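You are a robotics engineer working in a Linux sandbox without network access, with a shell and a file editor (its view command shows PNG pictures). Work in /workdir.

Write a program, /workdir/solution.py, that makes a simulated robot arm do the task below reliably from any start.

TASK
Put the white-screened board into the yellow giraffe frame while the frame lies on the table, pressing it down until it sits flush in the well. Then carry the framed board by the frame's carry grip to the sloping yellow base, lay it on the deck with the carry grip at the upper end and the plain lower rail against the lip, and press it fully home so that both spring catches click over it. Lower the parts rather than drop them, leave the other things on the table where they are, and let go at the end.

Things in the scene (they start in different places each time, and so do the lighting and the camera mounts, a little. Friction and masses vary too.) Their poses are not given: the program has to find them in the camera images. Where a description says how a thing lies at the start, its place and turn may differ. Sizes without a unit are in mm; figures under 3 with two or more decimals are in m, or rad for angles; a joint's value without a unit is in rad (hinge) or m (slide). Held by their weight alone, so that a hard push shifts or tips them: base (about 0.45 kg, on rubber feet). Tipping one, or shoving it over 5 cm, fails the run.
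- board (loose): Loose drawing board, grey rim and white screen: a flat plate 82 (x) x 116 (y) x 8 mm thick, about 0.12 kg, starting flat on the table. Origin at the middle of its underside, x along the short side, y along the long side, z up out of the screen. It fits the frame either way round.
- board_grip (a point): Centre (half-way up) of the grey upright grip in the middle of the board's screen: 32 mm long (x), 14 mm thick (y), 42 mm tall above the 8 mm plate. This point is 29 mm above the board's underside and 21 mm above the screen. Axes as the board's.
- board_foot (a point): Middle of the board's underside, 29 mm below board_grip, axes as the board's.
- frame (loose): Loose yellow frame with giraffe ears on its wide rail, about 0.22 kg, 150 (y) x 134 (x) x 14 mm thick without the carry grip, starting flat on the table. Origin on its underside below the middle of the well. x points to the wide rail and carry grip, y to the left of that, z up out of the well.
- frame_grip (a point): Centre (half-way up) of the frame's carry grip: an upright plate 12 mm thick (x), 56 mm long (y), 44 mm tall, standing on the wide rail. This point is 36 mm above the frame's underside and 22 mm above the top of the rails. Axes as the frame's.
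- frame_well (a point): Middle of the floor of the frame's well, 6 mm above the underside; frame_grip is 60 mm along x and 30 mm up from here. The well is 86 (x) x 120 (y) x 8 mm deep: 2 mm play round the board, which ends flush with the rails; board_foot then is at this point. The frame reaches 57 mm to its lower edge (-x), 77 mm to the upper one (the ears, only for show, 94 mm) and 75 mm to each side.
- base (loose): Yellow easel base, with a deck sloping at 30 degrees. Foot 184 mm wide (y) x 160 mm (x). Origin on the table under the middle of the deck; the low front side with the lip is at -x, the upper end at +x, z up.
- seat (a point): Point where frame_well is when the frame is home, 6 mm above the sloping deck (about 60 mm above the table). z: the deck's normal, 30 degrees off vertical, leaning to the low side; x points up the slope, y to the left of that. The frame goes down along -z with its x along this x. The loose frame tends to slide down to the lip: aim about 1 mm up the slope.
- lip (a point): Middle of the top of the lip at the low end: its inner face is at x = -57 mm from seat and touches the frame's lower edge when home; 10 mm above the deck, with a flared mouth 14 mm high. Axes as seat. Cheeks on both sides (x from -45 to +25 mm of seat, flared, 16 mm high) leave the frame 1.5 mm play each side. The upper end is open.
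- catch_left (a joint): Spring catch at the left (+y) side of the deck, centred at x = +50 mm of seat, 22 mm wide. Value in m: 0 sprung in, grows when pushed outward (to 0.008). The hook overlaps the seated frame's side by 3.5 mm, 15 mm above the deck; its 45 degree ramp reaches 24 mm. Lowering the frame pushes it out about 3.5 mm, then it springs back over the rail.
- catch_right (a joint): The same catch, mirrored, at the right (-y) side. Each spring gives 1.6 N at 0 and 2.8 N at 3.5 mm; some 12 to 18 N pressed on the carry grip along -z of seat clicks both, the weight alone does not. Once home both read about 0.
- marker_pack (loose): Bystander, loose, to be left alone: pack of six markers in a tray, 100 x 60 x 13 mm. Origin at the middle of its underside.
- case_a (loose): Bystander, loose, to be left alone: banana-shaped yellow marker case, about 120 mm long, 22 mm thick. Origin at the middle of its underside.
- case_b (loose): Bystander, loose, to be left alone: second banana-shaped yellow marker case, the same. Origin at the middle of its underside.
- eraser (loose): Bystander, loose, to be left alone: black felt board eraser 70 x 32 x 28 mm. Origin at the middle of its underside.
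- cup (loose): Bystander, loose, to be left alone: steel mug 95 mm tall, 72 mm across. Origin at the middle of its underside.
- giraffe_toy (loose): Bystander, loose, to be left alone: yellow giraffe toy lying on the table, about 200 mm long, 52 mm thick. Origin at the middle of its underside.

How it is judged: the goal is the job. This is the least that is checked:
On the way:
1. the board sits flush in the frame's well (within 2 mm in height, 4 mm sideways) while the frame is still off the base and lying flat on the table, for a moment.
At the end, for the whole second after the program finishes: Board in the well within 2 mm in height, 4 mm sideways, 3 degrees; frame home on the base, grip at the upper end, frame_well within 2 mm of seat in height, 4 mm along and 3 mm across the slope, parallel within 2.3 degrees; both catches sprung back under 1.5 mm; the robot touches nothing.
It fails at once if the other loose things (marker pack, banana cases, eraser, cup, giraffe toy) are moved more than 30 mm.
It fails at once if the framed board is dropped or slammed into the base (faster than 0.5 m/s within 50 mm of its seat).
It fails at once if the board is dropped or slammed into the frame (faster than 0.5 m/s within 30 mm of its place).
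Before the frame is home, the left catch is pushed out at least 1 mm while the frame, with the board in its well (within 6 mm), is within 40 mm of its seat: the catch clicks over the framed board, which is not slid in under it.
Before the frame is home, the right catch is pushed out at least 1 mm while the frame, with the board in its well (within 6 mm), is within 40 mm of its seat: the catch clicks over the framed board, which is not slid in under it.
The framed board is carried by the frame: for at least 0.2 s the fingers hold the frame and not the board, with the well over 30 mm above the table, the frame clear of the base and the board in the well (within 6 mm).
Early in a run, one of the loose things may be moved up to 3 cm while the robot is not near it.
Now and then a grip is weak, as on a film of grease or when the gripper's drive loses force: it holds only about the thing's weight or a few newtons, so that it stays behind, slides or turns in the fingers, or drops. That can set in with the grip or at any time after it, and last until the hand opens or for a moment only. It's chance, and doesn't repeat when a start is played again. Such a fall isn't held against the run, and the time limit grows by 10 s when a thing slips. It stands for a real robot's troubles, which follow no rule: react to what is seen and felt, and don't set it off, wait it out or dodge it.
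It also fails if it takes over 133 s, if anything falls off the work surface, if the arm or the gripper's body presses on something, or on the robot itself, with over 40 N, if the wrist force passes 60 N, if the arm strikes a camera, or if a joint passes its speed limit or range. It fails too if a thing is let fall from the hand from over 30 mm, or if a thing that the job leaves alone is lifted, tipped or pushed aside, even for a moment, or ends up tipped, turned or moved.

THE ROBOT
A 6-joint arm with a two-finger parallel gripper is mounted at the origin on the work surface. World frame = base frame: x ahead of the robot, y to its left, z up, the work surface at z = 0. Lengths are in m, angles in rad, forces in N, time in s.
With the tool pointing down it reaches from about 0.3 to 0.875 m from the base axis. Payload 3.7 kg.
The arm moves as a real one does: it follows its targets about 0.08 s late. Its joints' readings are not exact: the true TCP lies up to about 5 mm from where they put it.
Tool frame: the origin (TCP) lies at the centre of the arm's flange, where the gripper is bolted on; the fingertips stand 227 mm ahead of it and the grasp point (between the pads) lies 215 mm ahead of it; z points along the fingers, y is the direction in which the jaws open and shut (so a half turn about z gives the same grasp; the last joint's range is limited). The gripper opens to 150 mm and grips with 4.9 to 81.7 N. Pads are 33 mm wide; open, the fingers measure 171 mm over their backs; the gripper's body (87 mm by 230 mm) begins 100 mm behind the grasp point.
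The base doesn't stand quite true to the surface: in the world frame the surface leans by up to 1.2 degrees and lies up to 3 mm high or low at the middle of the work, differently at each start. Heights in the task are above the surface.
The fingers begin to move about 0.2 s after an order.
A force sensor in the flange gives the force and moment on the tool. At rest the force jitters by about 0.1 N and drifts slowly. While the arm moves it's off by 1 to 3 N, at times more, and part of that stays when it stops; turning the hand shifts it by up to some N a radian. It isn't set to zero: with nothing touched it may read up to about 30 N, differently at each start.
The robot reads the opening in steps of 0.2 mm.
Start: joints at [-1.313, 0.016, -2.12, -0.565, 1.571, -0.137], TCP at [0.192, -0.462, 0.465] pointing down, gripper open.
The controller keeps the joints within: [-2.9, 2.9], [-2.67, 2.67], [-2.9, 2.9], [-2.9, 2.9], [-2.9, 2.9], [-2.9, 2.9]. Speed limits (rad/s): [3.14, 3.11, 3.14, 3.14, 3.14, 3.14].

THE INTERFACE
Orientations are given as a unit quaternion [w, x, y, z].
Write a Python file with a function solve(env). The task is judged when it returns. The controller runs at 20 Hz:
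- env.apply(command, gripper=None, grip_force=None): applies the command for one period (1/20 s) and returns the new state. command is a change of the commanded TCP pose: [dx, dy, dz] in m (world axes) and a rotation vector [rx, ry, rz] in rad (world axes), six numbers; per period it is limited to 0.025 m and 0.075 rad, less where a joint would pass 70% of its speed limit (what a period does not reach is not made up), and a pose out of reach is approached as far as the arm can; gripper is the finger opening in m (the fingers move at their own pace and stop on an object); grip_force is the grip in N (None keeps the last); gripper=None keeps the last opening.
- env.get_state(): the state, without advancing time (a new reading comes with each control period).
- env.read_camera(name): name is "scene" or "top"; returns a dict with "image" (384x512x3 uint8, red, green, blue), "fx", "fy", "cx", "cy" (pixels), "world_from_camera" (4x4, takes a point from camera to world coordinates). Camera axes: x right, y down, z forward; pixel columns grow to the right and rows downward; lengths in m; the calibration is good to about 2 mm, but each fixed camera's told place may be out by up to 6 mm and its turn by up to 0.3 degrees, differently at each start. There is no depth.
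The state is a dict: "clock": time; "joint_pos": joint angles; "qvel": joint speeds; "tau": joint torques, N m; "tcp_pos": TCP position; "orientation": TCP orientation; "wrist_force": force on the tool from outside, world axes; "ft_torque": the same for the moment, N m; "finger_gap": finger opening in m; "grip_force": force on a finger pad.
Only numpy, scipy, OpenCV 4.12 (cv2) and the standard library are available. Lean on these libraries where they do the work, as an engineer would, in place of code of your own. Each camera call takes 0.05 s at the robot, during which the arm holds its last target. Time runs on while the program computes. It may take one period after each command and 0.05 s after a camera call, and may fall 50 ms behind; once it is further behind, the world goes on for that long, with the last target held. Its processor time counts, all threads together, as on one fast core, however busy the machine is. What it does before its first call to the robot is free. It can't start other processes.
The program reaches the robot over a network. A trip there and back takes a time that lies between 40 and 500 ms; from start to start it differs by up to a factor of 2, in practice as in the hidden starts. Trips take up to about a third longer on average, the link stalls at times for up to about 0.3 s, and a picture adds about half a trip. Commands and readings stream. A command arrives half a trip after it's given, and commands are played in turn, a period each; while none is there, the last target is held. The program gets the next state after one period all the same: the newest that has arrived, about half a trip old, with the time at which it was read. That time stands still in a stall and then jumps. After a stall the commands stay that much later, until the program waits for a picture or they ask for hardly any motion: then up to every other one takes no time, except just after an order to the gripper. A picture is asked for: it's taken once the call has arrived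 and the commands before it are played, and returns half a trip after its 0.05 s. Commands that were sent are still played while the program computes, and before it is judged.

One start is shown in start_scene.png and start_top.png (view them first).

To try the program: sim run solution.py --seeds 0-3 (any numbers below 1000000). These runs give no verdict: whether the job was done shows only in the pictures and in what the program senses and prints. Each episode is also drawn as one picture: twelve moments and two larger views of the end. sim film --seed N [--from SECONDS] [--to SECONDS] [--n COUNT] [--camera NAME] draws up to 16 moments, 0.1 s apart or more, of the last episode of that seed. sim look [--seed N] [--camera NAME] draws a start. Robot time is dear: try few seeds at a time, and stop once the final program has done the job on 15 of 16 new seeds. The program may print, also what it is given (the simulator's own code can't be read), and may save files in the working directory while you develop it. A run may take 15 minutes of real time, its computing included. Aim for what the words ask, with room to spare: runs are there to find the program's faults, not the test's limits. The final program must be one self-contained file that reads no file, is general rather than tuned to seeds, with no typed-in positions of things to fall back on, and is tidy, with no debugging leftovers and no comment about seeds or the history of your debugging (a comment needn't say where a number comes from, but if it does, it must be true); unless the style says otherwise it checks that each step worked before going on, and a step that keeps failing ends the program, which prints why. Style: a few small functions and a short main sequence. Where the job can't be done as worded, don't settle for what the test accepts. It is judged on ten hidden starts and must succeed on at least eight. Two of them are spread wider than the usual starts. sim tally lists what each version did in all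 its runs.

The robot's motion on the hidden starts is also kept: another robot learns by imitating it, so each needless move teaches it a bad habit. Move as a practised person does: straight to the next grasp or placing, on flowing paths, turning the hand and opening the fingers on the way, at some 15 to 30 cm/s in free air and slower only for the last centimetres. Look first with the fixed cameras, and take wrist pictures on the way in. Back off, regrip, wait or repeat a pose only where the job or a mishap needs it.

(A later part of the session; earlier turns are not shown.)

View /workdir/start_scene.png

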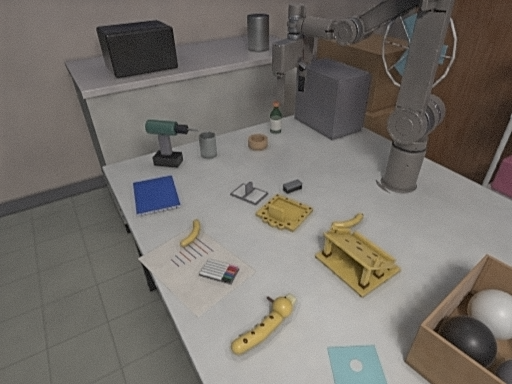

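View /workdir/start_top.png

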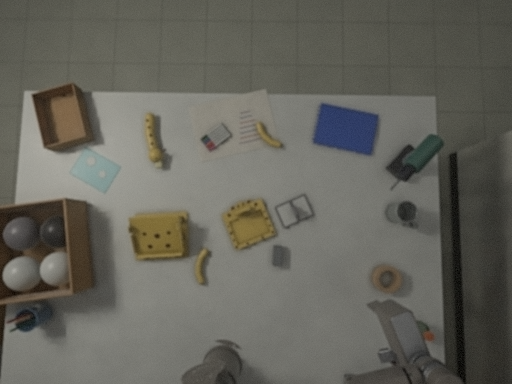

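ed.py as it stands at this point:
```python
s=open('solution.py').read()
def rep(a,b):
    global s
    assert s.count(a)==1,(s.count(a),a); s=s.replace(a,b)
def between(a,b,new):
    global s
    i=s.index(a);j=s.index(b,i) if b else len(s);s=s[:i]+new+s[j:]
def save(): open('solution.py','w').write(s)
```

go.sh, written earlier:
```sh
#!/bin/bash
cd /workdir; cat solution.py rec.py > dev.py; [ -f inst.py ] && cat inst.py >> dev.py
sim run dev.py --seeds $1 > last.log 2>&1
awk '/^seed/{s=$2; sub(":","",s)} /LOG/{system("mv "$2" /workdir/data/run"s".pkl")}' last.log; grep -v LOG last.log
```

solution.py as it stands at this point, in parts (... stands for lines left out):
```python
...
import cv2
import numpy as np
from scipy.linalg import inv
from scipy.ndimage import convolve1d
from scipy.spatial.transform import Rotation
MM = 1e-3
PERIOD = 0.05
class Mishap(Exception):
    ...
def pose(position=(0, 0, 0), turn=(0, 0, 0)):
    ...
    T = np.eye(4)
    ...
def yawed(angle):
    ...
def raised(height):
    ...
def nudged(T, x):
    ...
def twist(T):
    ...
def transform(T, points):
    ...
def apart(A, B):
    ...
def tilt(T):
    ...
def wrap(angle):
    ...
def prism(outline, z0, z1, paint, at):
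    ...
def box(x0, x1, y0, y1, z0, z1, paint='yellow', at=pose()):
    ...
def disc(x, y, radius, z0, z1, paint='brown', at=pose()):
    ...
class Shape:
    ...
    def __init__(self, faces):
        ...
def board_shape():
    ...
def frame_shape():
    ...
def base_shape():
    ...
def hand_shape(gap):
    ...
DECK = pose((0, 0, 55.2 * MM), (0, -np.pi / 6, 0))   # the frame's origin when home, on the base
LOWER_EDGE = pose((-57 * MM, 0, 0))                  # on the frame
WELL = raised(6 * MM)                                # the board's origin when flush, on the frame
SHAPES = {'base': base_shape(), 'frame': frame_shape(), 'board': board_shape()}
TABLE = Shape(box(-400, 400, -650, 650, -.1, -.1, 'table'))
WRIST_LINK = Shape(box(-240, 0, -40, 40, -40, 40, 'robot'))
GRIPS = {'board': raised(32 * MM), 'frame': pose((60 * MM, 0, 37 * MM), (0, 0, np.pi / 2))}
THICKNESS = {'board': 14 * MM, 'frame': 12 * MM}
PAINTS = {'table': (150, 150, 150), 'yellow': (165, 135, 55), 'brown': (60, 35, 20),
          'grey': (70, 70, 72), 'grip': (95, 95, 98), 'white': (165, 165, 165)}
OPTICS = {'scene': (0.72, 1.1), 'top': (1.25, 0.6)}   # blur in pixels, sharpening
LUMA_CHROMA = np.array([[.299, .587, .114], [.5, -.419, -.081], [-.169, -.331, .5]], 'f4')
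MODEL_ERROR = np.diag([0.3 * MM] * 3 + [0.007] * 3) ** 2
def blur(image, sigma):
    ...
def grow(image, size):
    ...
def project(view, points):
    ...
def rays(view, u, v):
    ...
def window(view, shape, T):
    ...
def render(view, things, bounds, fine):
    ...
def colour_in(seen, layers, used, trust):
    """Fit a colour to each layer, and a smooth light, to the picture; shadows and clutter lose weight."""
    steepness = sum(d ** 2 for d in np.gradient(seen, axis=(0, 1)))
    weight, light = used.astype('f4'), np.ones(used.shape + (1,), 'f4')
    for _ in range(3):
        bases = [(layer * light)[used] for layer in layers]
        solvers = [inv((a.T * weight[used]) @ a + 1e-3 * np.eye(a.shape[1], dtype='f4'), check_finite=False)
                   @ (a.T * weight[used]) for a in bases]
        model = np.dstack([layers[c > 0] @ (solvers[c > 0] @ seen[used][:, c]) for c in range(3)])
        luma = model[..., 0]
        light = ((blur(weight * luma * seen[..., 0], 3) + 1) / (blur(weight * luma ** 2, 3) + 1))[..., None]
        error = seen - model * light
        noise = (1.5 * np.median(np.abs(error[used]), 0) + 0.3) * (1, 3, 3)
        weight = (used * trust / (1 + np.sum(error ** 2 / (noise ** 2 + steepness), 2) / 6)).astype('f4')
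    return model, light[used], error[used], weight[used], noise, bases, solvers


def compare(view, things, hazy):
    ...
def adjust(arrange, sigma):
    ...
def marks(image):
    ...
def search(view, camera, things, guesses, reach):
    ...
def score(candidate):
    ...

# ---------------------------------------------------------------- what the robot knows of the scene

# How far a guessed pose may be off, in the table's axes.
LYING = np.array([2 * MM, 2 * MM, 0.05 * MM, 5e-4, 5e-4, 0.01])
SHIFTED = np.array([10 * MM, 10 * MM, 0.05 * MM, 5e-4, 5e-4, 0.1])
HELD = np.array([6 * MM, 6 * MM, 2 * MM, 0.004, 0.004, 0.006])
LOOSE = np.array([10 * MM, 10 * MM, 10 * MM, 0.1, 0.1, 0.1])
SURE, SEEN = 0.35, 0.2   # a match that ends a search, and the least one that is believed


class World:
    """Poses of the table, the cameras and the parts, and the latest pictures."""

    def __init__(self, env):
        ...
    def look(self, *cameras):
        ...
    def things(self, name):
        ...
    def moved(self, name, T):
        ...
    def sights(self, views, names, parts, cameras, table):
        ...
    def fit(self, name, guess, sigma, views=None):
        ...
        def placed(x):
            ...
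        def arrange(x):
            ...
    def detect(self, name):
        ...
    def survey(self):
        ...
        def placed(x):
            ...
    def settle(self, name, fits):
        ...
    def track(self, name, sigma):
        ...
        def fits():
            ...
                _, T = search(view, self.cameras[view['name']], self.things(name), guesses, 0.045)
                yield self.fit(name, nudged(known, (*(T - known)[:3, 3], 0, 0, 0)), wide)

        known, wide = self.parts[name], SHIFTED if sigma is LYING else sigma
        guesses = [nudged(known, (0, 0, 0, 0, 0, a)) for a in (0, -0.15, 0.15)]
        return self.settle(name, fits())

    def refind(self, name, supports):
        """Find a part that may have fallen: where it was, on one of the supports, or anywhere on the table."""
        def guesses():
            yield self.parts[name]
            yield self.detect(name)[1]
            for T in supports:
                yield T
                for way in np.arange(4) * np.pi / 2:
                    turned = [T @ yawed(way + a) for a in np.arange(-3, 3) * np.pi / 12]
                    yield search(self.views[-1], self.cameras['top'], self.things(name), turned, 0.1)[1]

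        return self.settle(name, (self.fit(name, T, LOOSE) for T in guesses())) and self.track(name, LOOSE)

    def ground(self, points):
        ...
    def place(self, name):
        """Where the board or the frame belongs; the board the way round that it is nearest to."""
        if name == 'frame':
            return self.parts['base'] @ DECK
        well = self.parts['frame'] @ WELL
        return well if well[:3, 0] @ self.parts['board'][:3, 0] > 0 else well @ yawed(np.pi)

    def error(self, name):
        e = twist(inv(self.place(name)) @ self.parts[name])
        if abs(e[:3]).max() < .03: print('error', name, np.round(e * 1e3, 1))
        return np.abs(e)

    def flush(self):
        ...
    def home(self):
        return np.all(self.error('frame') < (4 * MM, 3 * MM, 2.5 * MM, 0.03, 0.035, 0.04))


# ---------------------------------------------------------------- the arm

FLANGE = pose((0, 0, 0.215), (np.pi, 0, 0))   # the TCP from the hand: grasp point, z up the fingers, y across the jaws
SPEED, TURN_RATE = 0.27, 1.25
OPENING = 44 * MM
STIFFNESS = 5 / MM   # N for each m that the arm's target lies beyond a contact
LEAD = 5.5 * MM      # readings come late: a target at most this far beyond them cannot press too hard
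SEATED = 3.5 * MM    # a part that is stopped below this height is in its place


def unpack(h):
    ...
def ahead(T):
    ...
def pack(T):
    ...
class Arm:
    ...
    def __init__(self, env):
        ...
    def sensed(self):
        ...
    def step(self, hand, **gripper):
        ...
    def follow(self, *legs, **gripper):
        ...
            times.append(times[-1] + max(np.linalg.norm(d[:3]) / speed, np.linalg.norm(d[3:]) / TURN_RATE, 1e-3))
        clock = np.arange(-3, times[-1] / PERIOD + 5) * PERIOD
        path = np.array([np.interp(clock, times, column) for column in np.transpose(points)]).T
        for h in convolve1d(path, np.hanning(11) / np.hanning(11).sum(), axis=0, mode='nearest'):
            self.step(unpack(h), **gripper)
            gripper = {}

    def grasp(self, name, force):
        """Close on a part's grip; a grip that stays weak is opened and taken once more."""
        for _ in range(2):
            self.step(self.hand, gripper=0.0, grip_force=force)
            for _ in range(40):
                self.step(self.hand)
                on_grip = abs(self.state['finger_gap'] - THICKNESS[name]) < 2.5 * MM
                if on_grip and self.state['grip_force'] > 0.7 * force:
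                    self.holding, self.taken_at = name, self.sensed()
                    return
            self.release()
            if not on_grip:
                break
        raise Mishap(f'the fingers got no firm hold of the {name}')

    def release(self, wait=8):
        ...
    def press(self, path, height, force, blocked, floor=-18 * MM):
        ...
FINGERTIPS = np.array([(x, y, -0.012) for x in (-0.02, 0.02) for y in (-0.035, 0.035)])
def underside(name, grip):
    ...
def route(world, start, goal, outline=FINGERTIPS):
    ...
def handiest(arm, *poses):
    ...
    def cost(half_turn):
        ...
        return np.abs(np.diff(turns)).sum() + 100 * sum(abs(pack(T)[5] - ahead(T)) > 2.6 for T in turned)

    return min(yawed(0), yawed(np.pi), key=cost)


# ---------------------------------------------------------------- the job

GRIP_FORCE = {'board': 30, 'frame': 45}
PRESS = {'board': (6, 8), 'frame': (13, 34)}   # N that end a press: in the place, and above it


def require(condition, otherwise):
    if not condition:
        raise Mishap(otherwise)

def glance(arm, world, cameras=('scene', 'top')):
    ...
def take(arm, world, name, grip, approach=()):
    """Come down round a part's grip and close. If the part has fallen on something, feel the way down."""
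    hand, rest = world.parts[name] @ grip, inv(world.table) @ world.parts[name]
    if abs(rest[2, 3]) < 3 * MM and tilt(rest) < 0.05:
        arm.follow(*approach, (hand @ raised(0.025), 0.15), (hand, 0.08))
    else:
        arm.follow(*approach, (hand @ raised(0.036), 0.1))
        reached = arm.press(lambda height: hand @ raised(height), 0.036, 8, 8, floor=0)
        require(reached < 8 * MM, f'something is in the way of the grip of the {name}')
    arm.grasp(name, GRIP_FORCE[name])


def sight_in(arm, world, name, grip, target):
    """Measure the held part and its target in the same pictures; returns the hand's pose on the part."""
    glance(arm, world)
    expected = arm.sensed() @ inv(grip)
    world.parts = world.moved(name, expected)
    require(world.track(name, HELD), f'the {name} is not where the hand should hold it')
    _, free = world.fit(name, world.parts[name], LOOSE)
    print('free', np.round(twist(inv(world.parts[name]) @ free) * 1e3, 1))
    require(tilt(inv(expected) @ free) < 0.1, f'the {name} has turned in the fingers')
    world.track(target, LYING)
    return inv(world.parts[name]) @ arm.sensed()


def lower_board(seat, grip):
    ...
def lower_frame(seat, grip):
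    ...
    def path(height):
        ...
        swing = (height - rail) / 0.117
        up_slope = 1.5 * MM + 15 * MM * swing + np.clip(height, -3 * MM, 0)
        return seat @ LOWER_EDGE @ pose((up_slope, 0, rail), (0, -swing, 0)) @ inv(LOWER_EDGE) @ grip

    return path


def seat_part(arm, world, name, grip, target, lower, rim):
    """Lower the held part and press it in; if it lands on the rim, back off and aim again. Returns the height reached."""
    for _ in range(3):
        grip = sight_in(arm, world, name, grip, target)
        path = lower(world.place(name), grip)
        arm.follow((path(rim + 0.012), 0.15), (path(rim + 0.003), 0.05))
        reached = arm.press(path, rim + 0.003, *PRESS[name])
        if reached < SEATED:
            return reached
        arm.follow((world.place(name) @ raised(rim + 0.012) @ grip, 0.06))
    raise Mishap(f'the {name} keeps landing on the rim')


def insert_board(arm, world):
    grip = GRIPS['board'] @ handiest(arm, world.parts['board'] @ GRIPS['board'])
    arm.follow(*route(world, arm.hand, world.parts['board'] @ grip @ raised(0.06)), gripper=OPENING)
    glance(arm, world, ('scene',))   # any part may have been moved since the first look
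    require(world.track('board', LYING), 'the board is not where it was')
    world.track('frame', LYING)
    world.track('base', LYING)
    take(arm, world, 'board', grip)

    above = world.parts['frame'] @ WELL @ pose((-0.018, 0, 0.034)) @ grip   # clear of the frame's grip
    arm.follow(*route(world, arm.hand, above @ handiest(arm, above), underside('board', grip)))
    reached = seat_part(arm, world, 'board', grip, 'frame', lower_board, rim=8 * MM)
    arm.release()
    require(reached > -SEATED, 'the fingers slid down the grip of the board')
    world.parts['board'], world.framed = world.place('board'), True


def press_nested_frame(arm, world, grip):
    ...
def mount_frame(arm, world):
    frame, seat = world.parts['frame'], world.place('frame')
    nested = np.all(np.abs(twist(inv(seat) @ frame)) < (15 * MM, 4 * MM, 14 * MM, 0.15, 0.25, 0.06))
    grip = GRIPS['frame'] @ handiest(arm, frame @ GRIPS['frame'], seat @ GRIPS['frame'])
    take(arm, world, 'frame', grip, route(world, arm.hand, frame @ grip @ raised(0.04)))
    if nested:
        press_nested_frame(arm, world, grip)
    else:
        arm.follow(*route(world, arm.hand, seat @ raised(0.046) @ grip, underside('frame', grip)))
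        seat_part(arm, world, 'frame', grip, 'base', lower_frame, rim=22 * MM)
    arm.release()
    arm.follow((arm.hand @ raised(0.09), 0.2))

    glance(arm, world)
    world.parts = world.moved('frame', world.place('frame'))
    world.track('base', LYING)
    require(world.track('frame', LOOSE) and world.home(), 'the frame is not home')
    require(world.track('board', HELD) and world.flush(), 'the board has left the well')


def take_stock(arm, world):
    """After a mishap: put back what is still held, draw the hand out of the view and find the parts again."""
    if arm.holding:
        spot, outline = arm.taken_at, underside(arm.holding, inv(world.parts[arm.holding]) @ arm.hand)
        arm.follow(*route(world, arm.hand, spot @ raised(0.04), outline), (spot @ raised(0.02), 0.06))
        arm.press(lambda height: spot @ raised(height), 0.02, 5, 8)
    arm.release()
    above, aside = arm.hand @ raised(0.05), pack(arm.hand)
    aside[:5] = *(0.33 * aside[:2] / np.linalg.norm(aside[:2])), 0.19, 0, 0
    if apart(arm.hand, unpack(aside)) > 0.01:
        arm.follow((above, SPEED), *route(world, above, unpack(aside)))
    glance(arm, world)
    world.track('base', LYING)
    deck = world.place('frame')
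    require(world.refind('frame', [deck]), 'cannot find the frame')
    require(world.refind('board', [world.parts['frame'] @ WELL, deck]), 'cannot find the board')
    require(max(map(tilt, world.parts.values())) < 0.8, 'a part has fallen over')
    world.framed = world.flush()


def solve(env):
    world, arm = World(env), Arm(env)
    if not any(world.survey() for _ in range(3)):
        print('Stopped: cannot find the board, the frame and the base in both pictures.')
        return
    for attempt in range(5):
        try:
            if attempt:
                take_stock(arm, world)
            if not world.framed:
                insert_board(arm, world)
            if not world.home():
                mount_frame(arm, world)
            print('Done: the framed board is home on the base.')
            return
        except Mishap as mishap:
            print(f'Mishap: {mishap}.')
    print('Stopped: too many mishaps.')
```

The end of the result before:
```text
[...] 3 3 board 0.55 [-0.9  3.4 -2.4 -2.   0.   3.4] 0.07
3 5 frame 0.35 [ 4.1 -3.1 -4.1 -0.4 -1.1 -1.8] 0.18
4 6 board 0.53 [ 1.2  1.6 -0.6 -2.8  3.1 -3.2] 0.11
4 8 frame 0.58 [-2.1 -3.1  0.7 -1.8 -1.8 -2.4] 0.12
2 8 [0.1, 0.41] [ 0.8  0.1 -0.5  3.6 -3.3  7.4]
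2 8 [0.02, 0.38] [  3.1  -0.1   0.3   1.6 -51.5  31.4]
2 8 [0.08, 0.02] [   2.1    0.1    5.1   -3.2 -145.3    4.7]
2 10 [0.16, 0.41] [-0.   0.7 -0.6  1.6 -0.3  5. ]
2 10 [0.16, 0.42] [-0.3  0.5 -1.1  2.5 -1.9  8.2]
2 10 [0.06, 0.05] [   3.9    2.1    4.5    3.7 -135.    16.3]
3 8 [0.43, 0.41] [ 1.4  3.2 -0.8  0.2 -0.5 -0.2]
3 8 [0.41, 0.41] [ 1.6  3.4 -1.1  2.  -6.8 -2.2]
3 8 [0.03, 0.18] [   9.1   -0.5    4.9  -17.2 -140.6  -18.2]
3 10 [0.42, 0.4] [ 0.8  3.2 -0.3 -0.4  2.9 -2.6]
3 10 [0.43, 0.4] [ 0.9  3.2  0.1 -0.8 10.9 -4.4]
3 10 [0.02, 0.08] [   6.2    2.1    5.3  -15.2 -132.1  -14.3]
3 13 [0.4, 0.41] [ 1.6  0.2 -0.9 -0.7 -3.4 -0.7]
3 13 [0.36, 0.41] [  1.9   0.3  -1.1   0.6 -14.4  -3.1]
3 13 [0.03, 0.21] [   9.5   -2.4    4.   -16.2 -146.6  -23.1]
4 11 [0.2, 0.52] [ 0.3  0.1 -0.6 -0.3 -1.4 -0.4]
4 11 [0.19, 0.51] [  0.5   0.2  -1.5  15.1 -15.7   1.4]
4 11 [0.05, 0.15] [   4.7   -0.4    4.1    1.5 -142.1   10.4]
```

```bash
cd /workdir; python3 - <<'E'
from ed import *
import ed
rep("LOOSE = np","FELT = np.array([6 * MM, 6 * MM, 0.3 * MM, 0.01, 0.01, 0.01])\nSNUG = np.array([2 * MM, 2 * MM, 1 * MM, 0.005, 0.005, 0.01])\nLOOSE = np")
between("    def error(","\n\n# ----",'''    def in_place(self, name):
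        e = twist(inv(self.place(name)) @ self.parts[name])
        if abs(e[:3]).max() < .03: print('error', name, np.round(e * 1e3, 1))
        return np.all(np.abs(twist(inv(self.place(name)) @ self.parts[name])) < IN_PLACE[name])

    def confirm(self, name):
        """Whether the pictures show the part in its place, rather than propped up near it."""
        snug, free = (self.fit(name, self.place(name), sigma) for sigma in (SNUG, LOOSE))
        print('confirm', name, round(snug[0], 2), round(free[0], 2))
        return self.settle(name, [free if score(free) > score(snug) + 0.04 else snug]) and self.in_place(name)
''')
rep("SURE, SEEN =","""IN_PLACE = {'board': (4 * MM, 4 * MM, 3 * MM, 0.045, 0.06, 0.08), 'frame': (4 * MM, 5 * MM, 2.5 * MM, 0.035, 0.04, 0.05)}
SURE, SEEN =""")
rep("    def refind(",'''    def track_base(self):
        """The base is measured best while its deck is bare, so its pose is changed only if it has clearly moved."""
        known = self.parts['base']
        if self.track('base', LYING) and apart(known, self.parts['base']) < 2.5 * MM:
            self.parts['base'] = known

    def refind(''')
rep("world.track('frame', LOOSE) and world.home()","world.confirm('frame')");rep("world.track('board', HELD) and world.flush()","world.confirm('board')")
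rep("world.flush()","world.in_place('board')");rep("world.home()","world.in_place('frame')")
rep("    arm.grasp(name, GRIP_FORCE[name])\n","    arm.grasp(name)\n    return inv(world.parts[name]) @ arm.sensed()\n")
rep("GRIP_FORCE = {'board': 30, 'frame': 45}\n","");rep("OPENING = 44 * MM","OPENING, GRIP_FORCE = 44 * MM, 55")
rep("def grasp(self, name, force)","def grasp(self, name)");rep("grip_force=force","grip_force=GRIP_FORCE");rep("0.7 * force","0.7 * GRIP_FORCE")
rep("    take(arm, world, 'board'","    grip = take(arm, world, 'board'");rep("    take(arm, world, 'frame'","    grip = take(arm, world, 'frame'")
rep("and close. If the part has fallen on something, feel the way down.\"\"\"","and close; returns the hand's pose on the part.\n\n    If the part has fallen on something, the hand feels its way down.\n    \"\"\"")
rep("def sight_in(arm, world, name, grip, target):","def sight_in(arm, world, name, grip, sigma):")
rep("world.track(name, HELD), f'the","world.track(name, sigma), f'the")
rep("    world.track(target, LYING)\n","    if name == 'board':\n        world.track('frame', LYING)\n    else:\n        world.track_base()\n")
rep("grip, target, lower, rim):","grip, lower, rim):");rep("grip, 'frame', lower_board","grip, lower_board");rep("grip, 'base', lower_frame","grip, lower_frame")
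rep("""    for _ in range(3):
        grip = sight_in(arm, world, name, grip, target)""","""    sigma = HELD
    for _ in range(3):
        grip = sight_in(arm, world, name, grip, sigma)""")
rep("""        arm.follow((world.place(name) @ raised(rim + 0.012)""","""        if name == 'board':   # the rails are level, so the touch tells the board's height better than a picture
            grip, sigma = raised(reached - rim) @ grip, FELT
        arm.follow((world.place(name) @ raised(rim + 0.012)""")
rep("    world.track('frame', LYING)\n    world.track('base', LYING)\n","    world.track('frame', LYING)\n    world.track_base()\n")
save()
E
./go.sh 5-10
```

```text
seed 5: stopped at 124.40 s: the program stopped with an error, or used up its computing time (124.4 s, 27.72 s of it while the program computed)
  peaks (forces smoothed over 0.04 s; joint_speed as a share of its limit): {'wrist_N': 32.87, 'joint_speed': 0.7}
  printed:
    Traceback (most recent call last):
      File "/workdir/dev.py", line 831, in solve
        pickle.dump(log, open(f, 'wb'))
        ~~~~~~~~~~~^^^^^^^^^^^^^^^^^^^^
    OSError: [Errno 27] File too large
    2.5 #0 survey [0.64 0.69 0.66 0.59 0.44 0.65] [0.0011 0.0137 0.0053] 7.239290077579517
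    5.2 #41   track board [0.63] [-0.5  0.1  0.  -0.   0.   0.5]
    5.4 #41   track frame [0.66, 0.7] [ 14.8 -17.9  -0.    0.    0.   -0.2]
    5.4 #41   track base [0.63] [ 0.3  0.2 -0.   0.  -0.   0.5]
    11.5 #139   track board [0.67] [-0.5  1.8 -2.5 -0.   0.3 -3.7]
    11.6 #139 free [ 0.6  0.2 -0.8 -1.2 -0.5 -6.4]
    11.8 #139   track frame [0.64] [-0.2 -0.2 -0.   0.   0.   1.2]
    14.5 #194 press -0.1 -1.8 6.8 1
    21.7 #312   track frame [0.49] [ 3.8  0.7  1.1 -2.  -1.1 -5.2]
    21.8 #312 free [ 0.5  0.3  0.2  2.4 -4.3 -7.5]
    21.9 #312   track base [0.61] [-0.4 -1.6 -0.  -0.  -0.   1.2]
    26.4 #401 press 3.4 -1.7 21.6 0
    29.0 #429   track base [0.58] [ 2.7 -0.1 -0.   0.  -0.  -4.1]
    29.5 #429 confirm frame 0.37 0.45
    29.5 #429 error frame [ 0.6  1.1  6.9  3.7 57.6  5. ]
    29.5 #429 Mishap: the frame is not home.
    32.6 #467   track base [0.61] [ 0.4 -0.3 -0.   0.  -0.   1.6]
    32.9 #467   track frame [0.48] [-0.   0.  -0.   0.   0.  -0.2]
    33.1 #467   track board [0.57] [-0.  -0.   0.1 -4.4 -0.9 -1.4]
    33.1 #467 error board [  0.8  -1.    2.1 -64.    3.4 -28.9]
    35.8 #504   track board [0.23, 0.08] [  0.6  -0.7   0.3   5.1   0.8 -10.1]
    35.8 #504   track frame [0.45] [ 0.1 -0.4 -0.   1.3  0.   2.7]
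    35.9 #504   track base [0.62] [ 0.4  0.3 -0.   0.  -0.   2.9]
    41.5 #615 press 1.6 0.0 0.5 8
    44.3 #648   track board [0.5] [-0.4  3.  -1.7  3.4  2.   3.9]
    44.4 #648 free [ 0.5  0.3 -0.6 29.2 10.2 12.7]
    44.5 #648   track frame [0.39] [-0.   0.1  0.  -2.2  0.1 -4.5]
    47.1 #700 press -0.4 -1.8 10.3 0
    47.6 #709 error frame [ 0.1  1.   6.9  3.3 62.1  0.4]
    50.8 #774 press 28.0 22.9 9.9 0
    50.8 #774 Mishap: something is in the way of the grip of the frame.
    55.0 #815   track base [0.02, 0.33, 0.36] [  23.4    3.1    0.1   -0.    -0.  -202.7]
    61.7 #815   track frame [0.38] [-0.3  0.1 -0.1  0.5  3.4 -0.8]
    65.5 #815   track board [0.33, 0.05, 0.05] [-0.1  0.  -0.1  1.5 -0.7 -0. ]
    65.5 #815 error board [  -4.4   -3.    -0.9   49.5   -1.1 -117.7]
    68.0 #848   track board [0.09, 0.14, 0.26] [ -2.9 -19.8   5.7  17.5   6.1  30.4]
    68.2 #848   track frame [0.09, 0.13, -0.02] [0. 0. 0. 0. 0. 0.]
    68.2 #848   track base [0.49] [ 1.3  1.8 -0.   0.   0.   1.7]
    69.3 #870 press 37.0 32.4 11.8 0
    69.3 #870 Mishap: something is in the way of the grip of the board.
    72.9 #907   track base [0.49, 0.5] [ 3.6  1.2 -0.   0.   0.1  6. ]
    79.9 #907   track frame [0.32, 0.01, 0.0] [-0.1  0.  -0.1  0.2 -1.3 -0. ]
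    80.4 #907   track board [0.47] [ -2.3   0.5  -2.2 -38.9 -19.8  22. ]
    80.4 #907 error board [ -1.4  -8.8   5.5 -43.1  -9.2 -40.3]
    82.3 #934   track board [0.45] [-0.5 -0.1  0.3 -1.9  0.1 -3.1]
    82.4 #934   track frame [0.45] [ 0.2 -0.  -0.1  1.6 -0.   2.8]
    82.4 #934   track base [0.55] [ 0.   0.5 -0.   0.   0.  -0.9]
    86.7 #1020 press 1.6 3.2 -0.5 0
    89.6 #1053   track board [0.47] [ 0.8  0.7 -0.5  0.2  1.4  4.2]
    89.8 #1053 free [-0.4 -0.1 -0.4 -8.3 15.5 14.3]
    89.9 #1053   track frame [0.45] [-0.1 -0.1  0.1 -0.9  0.  -1.6]
    91.0 #1075 press 6.2 7.8 20.2 0
    92.9 #1089   track board [0.44] [  1.3   1.3  -0.8  -4.5  -7.3 -11. ]
    93.0 #1089 free [  0.1   0.    0.3  -4.8 -11.2 -15.4]
    93.3 #1089   track frame [0.43, 0.44] [ 3.6  1.4 -2.1 -2.7 -0.1 -4.5]
    94.2 #1108 press 7.2 7.8 21.9 0
    96.1 #1122   track board [0.43] [ 0.2 -0.4 -0.  -7.9 -4.  -5.1]
    96.2 #1122 free [  0.5  -0.1   1.1 -24.7 -12.2  -8.1]
    96.6 #1122   track frame [0.45, 0.45] [ 4.   0.4 -2.3  0.1 -0.1  0.1]
    97.5 #1140 press 8.1 8.7 23.2 0
    98.0 #1152 Mishap: the board keeps landing on the rim.
    101.7 #1225 press -4.9 -4.3 10.4 0
    105.5 #1266   track base [0.43, 0.46] [14.9  0.6 -0.  -0.   0.2 11. ]
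    106.3 #1266   track frame [0.4] [ 0.   0.1  0.   1.1  0.3 -0.5]
    106.7 #1266   track board [0.51] [ 0.   0.  -0.  -0.   2.3 -1.9]
    106.7 #1266 error board [ -1.9  -7.    3.9 -52.1 -34.1 -25.5]
    108.7 #1294   track board [0.49] [-0.7  0.2  0.5 -1.9  0.1 -3. ]
    108.8 #1294   track frame [0.45] [ 0.3  1.2 -0.2  0.4 -0.   0.7]
    108.9 #1294   track base [0.53] [ 0.4  0.9 -0.   0.   0.   1.1]
    113.1 #1378 press 1.9 4.1 1.3 0
    115.8 #1409   track board [0.44] [-0.3  1.6 -0.7 -0.7  3.4  1.9]
    115.9 #1409 free [-0.3 -0.1 -0.8  1.5 32.6  4.7]
    116.0 #1409   track frame [0.49] [-0.2 -1.2  0.1 -0.4 -0.  -0.8]
    117.1 #1431 press 6.5 7.8 23.6 0
    119.0 #1445   track board [0.43] [ 1.2  0.2 -0.6 -6.2  1.1 -6.6]
    119.1 #1445 free [  0.1   0.2   0.5  -9.    7.6 -12.6]
    119.4 #1445   track frame [0.46, 0.46] [ 3.5  0.1 -2.   0.3 -0.1  0.4]
    120.3 #1464 press 6.9 7.8 22.3 0
    122.2 #1478   track board [0.4] [-0.1 -0.   0.  -6.5  0.4 -8.5]
    122.3 #1478 free [  0.2  -0.1  -0.1  -5.9  -5.9 -10.7]
    122.7 #1478   track frame [0.45, 0.45] [ 4.4 -0.4 -2.5  2.  -0.1  3.6]
    123.6 #1496 press 7.7 8.7 22.8 0
    124.2 #1508 Mishap: the board keeps landing on the rim.
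    124.2 #1508 Stopped: too many mishaps.
seed 6: ran (31.87 s, 2.73 s of it while the program computed)
  peaks (forces smoothed over 0.04 s; joint_speed as a share of its limit): {'wrist_N': 17.18, 'joint_speed': 0.45}
  printed:
    2.3 #0 survey [0.53 0.62 0.63 0.71 0.45 0.63] [0.0002 0.0037 0.0126] 3.977252274918434
    5.1 #42   track board [0.61] [ 0.   0.2  0.   0.  -0.  -0.2]
    5.2 #42   track frame [0.63] [-0.1 -0.1  0.   0.   0.   0.1]
    5.2 #42   track base [0.53] [ 0.2 -0.1 -0.  -0.  -0.   0.7]
    10.9 #128   track board [0.41] [ 5.7 -4.8  1.1  2.5 -9.3 -6.5]
    11.1 #128 free [  0.9  -0.5   0.8  11.1 -73.3 -12. ]
    11.2 #128   track frame [0.45] [-0.   0.1 -0.  -0.   0.1 -0.2]
    14.2 #189 press 0.7 -1.7 12.0 10
    22.0 #311   track frame [0.44, 0.44] [ 2.8 -9.  -1.1 -2.9 -2.3 -5.1]
    22.2 #311 free [ 0.1 -0.   0.1 -1.8 -3.1 -0.3]
    22.3 #311   track base [0.39] [-0.  -0.1 -0.   0.  -0.   1.6]
    26.9 #402 press -0.0 -3.1 18.6 9
    29.8 #430   track base [0.43] [ 0.9 -1.7  0.   0.  -0.  -5. ]
    30.1 #430 confirm frame 0.37 0.38
    30.1 #430 error frame [ 0.5  3.   0.8  0.4  2.3 -3.4]
    30.3 #430 confirm board 0.57 0.54
    30.3 #430 error board [ 0.6  1.8  1.1  1.2 -0.6  3.5]
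    30.3 #430 Done: the framed board is home on the base.
seed 7: ran (33.43 s, 3.54 s of it while the program computed)
  peaks (forces smoothed over 0.04 s; joint_speed as a share of its limit): {'wrist_N': 26.27, 'joint_speed': 0.44}
  printed:
    2.4 #0 survey [0.52 0.61 0.62 0.57 0.46 0.6 ] [ 0.0011  0.0098 -0.0027] 1.912907406550613
    5.1 #38   track board [0.61] [-0.   0.8  0.   0.1  0.  -0.1]
    5.1 #38   track frame [0.61] [ 0.1  0.1  0.   0.  -0.  -2.4]
    5.2 #38   track base [0.53] [-0.  -0.1  0.   0.  -0.   1.3]
    10.7 #113   track board [0.48] [ 1.7  0.9 -2.5 -4.   3.9 -3.2]
    10.8 #113 free [  0.3   0.2  -0.3 -22.9  21.6  -7.1]
    10.9 #113   track frame [0.51] [-0.5 -0.2  0.  -0.   0.   1. ]
    14.2 #178 press -0.4 -2.1 9.2 0
    21.6 #293   track frame [0.37] [-1.6  0.6  0.8  3.4 -1.1 -0.8]
    21.7 #293 free [-0.   0.1  0.  10.3 -1.9 -5.1]
    22.6 #293   track base [0.09, 0.49] [21.2 10.  -0.  -0.   0.  -0.4]
    27.6 #393 press -0.6 -3.6 21.6 0
    31.2 #421   track base [0.48, 0.48] [ 2.2 -2.3 -0.   0.2 -0.   0.1]
    31.6 #421 confirm frame 0.49 0.49
    31.6 #421 error frame [ 0.4  1.7  0.3  1.4 -0.3 -3.6]
    31.8 #421 confirm board 0.52 0.51
    31.8 #421 error board [ 1.4  0.6  0.7 -4.6 -1.2  6.8]
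    31.8 #421 Done: the framed board is home on the base.
seed 8: stopped at 31.42 s: the arm or the gripper's body pressed on something with over 40 N (31.42 s, 3.09 s of it while the program computed)
  peaks (forces smoothed over 0.04 s; joint_speed as a share of its limit): {'wrist_N': 23.38, 'joint_speed': 0.67}
  printed:
    2.7 #0 survey [0.56 0.49 0.6  0.62 0.45 0.56] [ 0.0006 -0.0066  0.0047] 2.0089973061681268
    7.0 #67   track board [0.18, 0.17, 0.56] [-16.   -6.8   0.1   0.    0.   -4.4]
    7.1 #67   track frame [0.44] [0.  0.1 0.  0.  0.  1.8]
    7.1 #67   track base [0.46] [ 0.3  0.8 -0.  -0.  -0.  -0. ]
    13.8 #163   track board [0.45, 0.46] [10.3  2.2 -1.9 -0.1  0.7  2.2]
    14.0 #163 free [-0.8  0.   0.5 -3.4  0.8  4.8]
    14.1 #163   track frame [0.41] [ 0.3 -0.1  0.   0.  -0.  -1.3]
    16.5 #212 press 4.7 -0.7 12.3 0
    18.9 #228   track board [0.35] [-2.2  2.5 -0.  -3.8 -2.6 -3.2]
    19.0 #228 free [  0.3   0.   -1.  -20.8  -3.1 -29.1]
    19.1 #228   track frame [0.54] [ 0.6 -0.   0.   0.  -0.  -1.4]
    21.7 #280 press 1.7 -1.7 12.5 6
    30.1 #395   track frame [0.32, 0.06, 0.06] [ 4.2  2.  -5.3  0.6 -1.4 -1.7]
    30.3 #395 free [-0.   0.1 -0.1  4.7 -3.9 -3.5]
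    30.5 #395   track base [0.36] [-0.3 -0.6 -0.  -0.  -0.   3.4]
    Traceback (most recent call last):
      File "/workdir/dev.py", line 828, in solve
        try: _solve(Rec())
             ~~~~~~^^^^^^^
      File "/workdir/dev.py", line 805, in solve
        mount_frame(arm, world)
        ~~~~~~~~~~~^^^^^^^^^^^^
      File "/workdir/dev.py", line 762, in mount_frame
        seat_part(arm, world, 'frame', grip, lower_frame, rim=22 * MM)
        ~~~~~~~~~^^^^^^^^^^^^^^^^^^^^^^^^^^^^^^^^^^^^^^^^^^^^^^^^^^^^^
      File "/workdir/dev.py", line 716, in seat_part
        arm.follow((path(rim + 0.012), 0.15), (path(rim + 0.003), 0.05))
        ~~~~~~~~~~^^^^^^^^^^^^^^^^^^^^^^^^^^^^^^^^^^^^^^^^^^^^^^^^^^^^^^
      File "/workdir/dev.py", line 565, in follow
        self.step(unpack(h), **gripper)
        ~~~~~~~~~^^^^^^^^^^^^^^^^^^^^^^
      File "/workdir/dev.py", line 549, in step
        self.state = self.env.apply(np.r_[new[:3, 3] - old[:3, 3], turn], **gripper)
                     ~~~~~~~~~~~~~~^^^^^^^^^^^^^^^^^^^^^^^^^^^^^^^^^^^^^^^^^^^^^^^^^
      File "/workdir/dev.py", line 819, in apply
        st = env.apply(c, **k); log['steps'].append((np.array(c), k, st)); return st
    Over: ended
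    
seed 9: ran (43.03 s, 3.87 s of it while the program computed)
  peaks (forces smoothed over 0.04 s; joint_speed as a share of its limit): {'wrist_N': 17.87, 'joint_speed': 0.47}
  printed:
    2.9 #0 survey [0.63 0.57 0.7  0.52 0.38 0.64] [ 0.0005 -0.0053  0.0143] 6.684358890111152
    5.5 #36   track board [0.23, 0.71] [ 3.2 23.5 -0.  -0.   0.  -6.4]
    5.6 #36   track frame [0.57] [-0.2  0.1 -0.  -0.   0.   1.3]
    5.7 #36   track base [0.63] [-0.1  0.  -0.  -0.  -0.   1.7]
    8.7 #96 Mishap: the board slipped out of the fingers.
    12.5 #135   track base [0.62] [-0.  -0.   0.  -0.1 -0.   0.3]
    12.7 #135   track frame [0.44] [-0.  -0.  -0.1  0.   1.6  0. ]
    12.8 #135   track board [0.71] [-0.   0.   0.   0.6  0.3 -0.2]
    15.2 #165   track board [0.7] [ 0.2 -0.4  0.  -0.1 -0.  -0.9]
    15.2 #165   track frame [0.48] [-0.1  0.1 -0.  -0.1 -0.   2.2]
    15.3 #165   track base [0.63] [-0.1  0.  -0.  -0.  -0.   1.4]
    21.0 #244   track board [0.6] [-1.5 -4.2  0.7 -2.4 -0.7 -4. ]
    21.0 #244 free [ -0.1   0.    0.  -12.8  -3.2  -9.2]
    21.1 #244   track frame [0.42] [-0.7  0.3 -0.  -0.1 -0.   3.5]
    24.2 #307 press 0.3 -1.7 12.9 12
    31.9 #427   track frame [0.43] [-0.5  0.2 -5.1 -0.8 -1.9 -5.8]
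    32.1 #427 free [ -0.7  -0.5  -0.5   5.2  -4.1 -11.9]
    32.2 #427   track base [0.5] [-0.5 -0.3 -0.   0.   0.  -2.4]
    37.1 #525 press 2.2 -3.1 14.6 0
    40.8 #553   track base [0.57, 0.55] [  2.1   3.2  -0.    0.   -0.  -21.3]
    41.3 #553 confirm frame 0.53 0.53
    41.3 #553 error frame [ 0.7 -0.  -0.1  4.5 -0.2  5.6]
    41.5 #553 confirm board 0.5 0.48
    41.5 #553 error board [-1.3 -2.3  0.4 -2.4  1.1 -2. ]
    41.5 #553 Done: the framed board is home on the base.
seed 10: ran (35.28 s, 3.39 s of it while the program computed)
  peaks (forces smoothed over 0.04 s; joint_speed as a share of its limit): {'wrist_N': 19.84, 'joint_speed': 0.5}
  printed:
    2.7 #0 survey [0.58 0.61 0.63 0.6  0.47 0.58] [0.0006 0.0103 0.0138] 2.2616835422434165
    6.0 #52   track board [0.63] [-0.5 -0.2  0.  -0.   0.  -7.1]
    6.0 #52   track frame [0.36] [-0.3 -0.1 -0.   0.   0.  -0.9]
    6.1 #52   track base [0.59] [ 0.1 -0.   0.   0.  -0.   1.5]
    11.2 #125   track board [0.48] [ 0.6  0.3  0.5  0.2  1.  -4.1]
    11.3 #125 free [  6.2   4.8   5.2   7.3  12.  -28.1]
    11.4 #125   track frame [0.48] [ 0.8  0.8  0.   0.   0.  -3.6]
    16.2 #221 press -3.4 -5.1 11.0 0
    24.6 #357   track frame [0.4] [ 4.8 -2.  -0.4 -2.9 -1.9 -4.9]
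    24.7 #357 free [ 0.3  0.1  0.2 -2.2 -6.  -4.8]
    25.5 #357   track base [0.04, 0.13, 0.51] [-12.8  11.4  -0.3   0.    0.   -1.2]
    30.1 #450 press -0.1 -3.2 18.6 0
    33.3 #479   track base [0.52] [ 0.9 -1.7 -0.   0.  -0.  -4.2]
    33.6 #479 confirm frame 0.52 0.53
    33.6 #479 error frame [ 1.   2.1  0.3  3.2 -1.2  0.6]
    33.8 #479 confirm board 0.49 0.48
    33.8 #479 error board [ 1.4  1.5  0.3 -8.6 -0.6  8.7]
    33.8 #479 Done: the framed board is home on the base.
seed 5 drawn, picture: /workdir/pics/film_26_5.png
seed 6 drawn, picture: /workdir/pics/film_26_6.png
seed 7 drawn, picture: /workdir/pics/film_26_7.png
seed 8 drawn, picture: /workdir/pics/film_26_8.png
seed 9 drawn, picture: /workdir/pics/film_26_9.png
seed 10 drawn, picture: /workdir/pics/film_26_10.png
6 run
```

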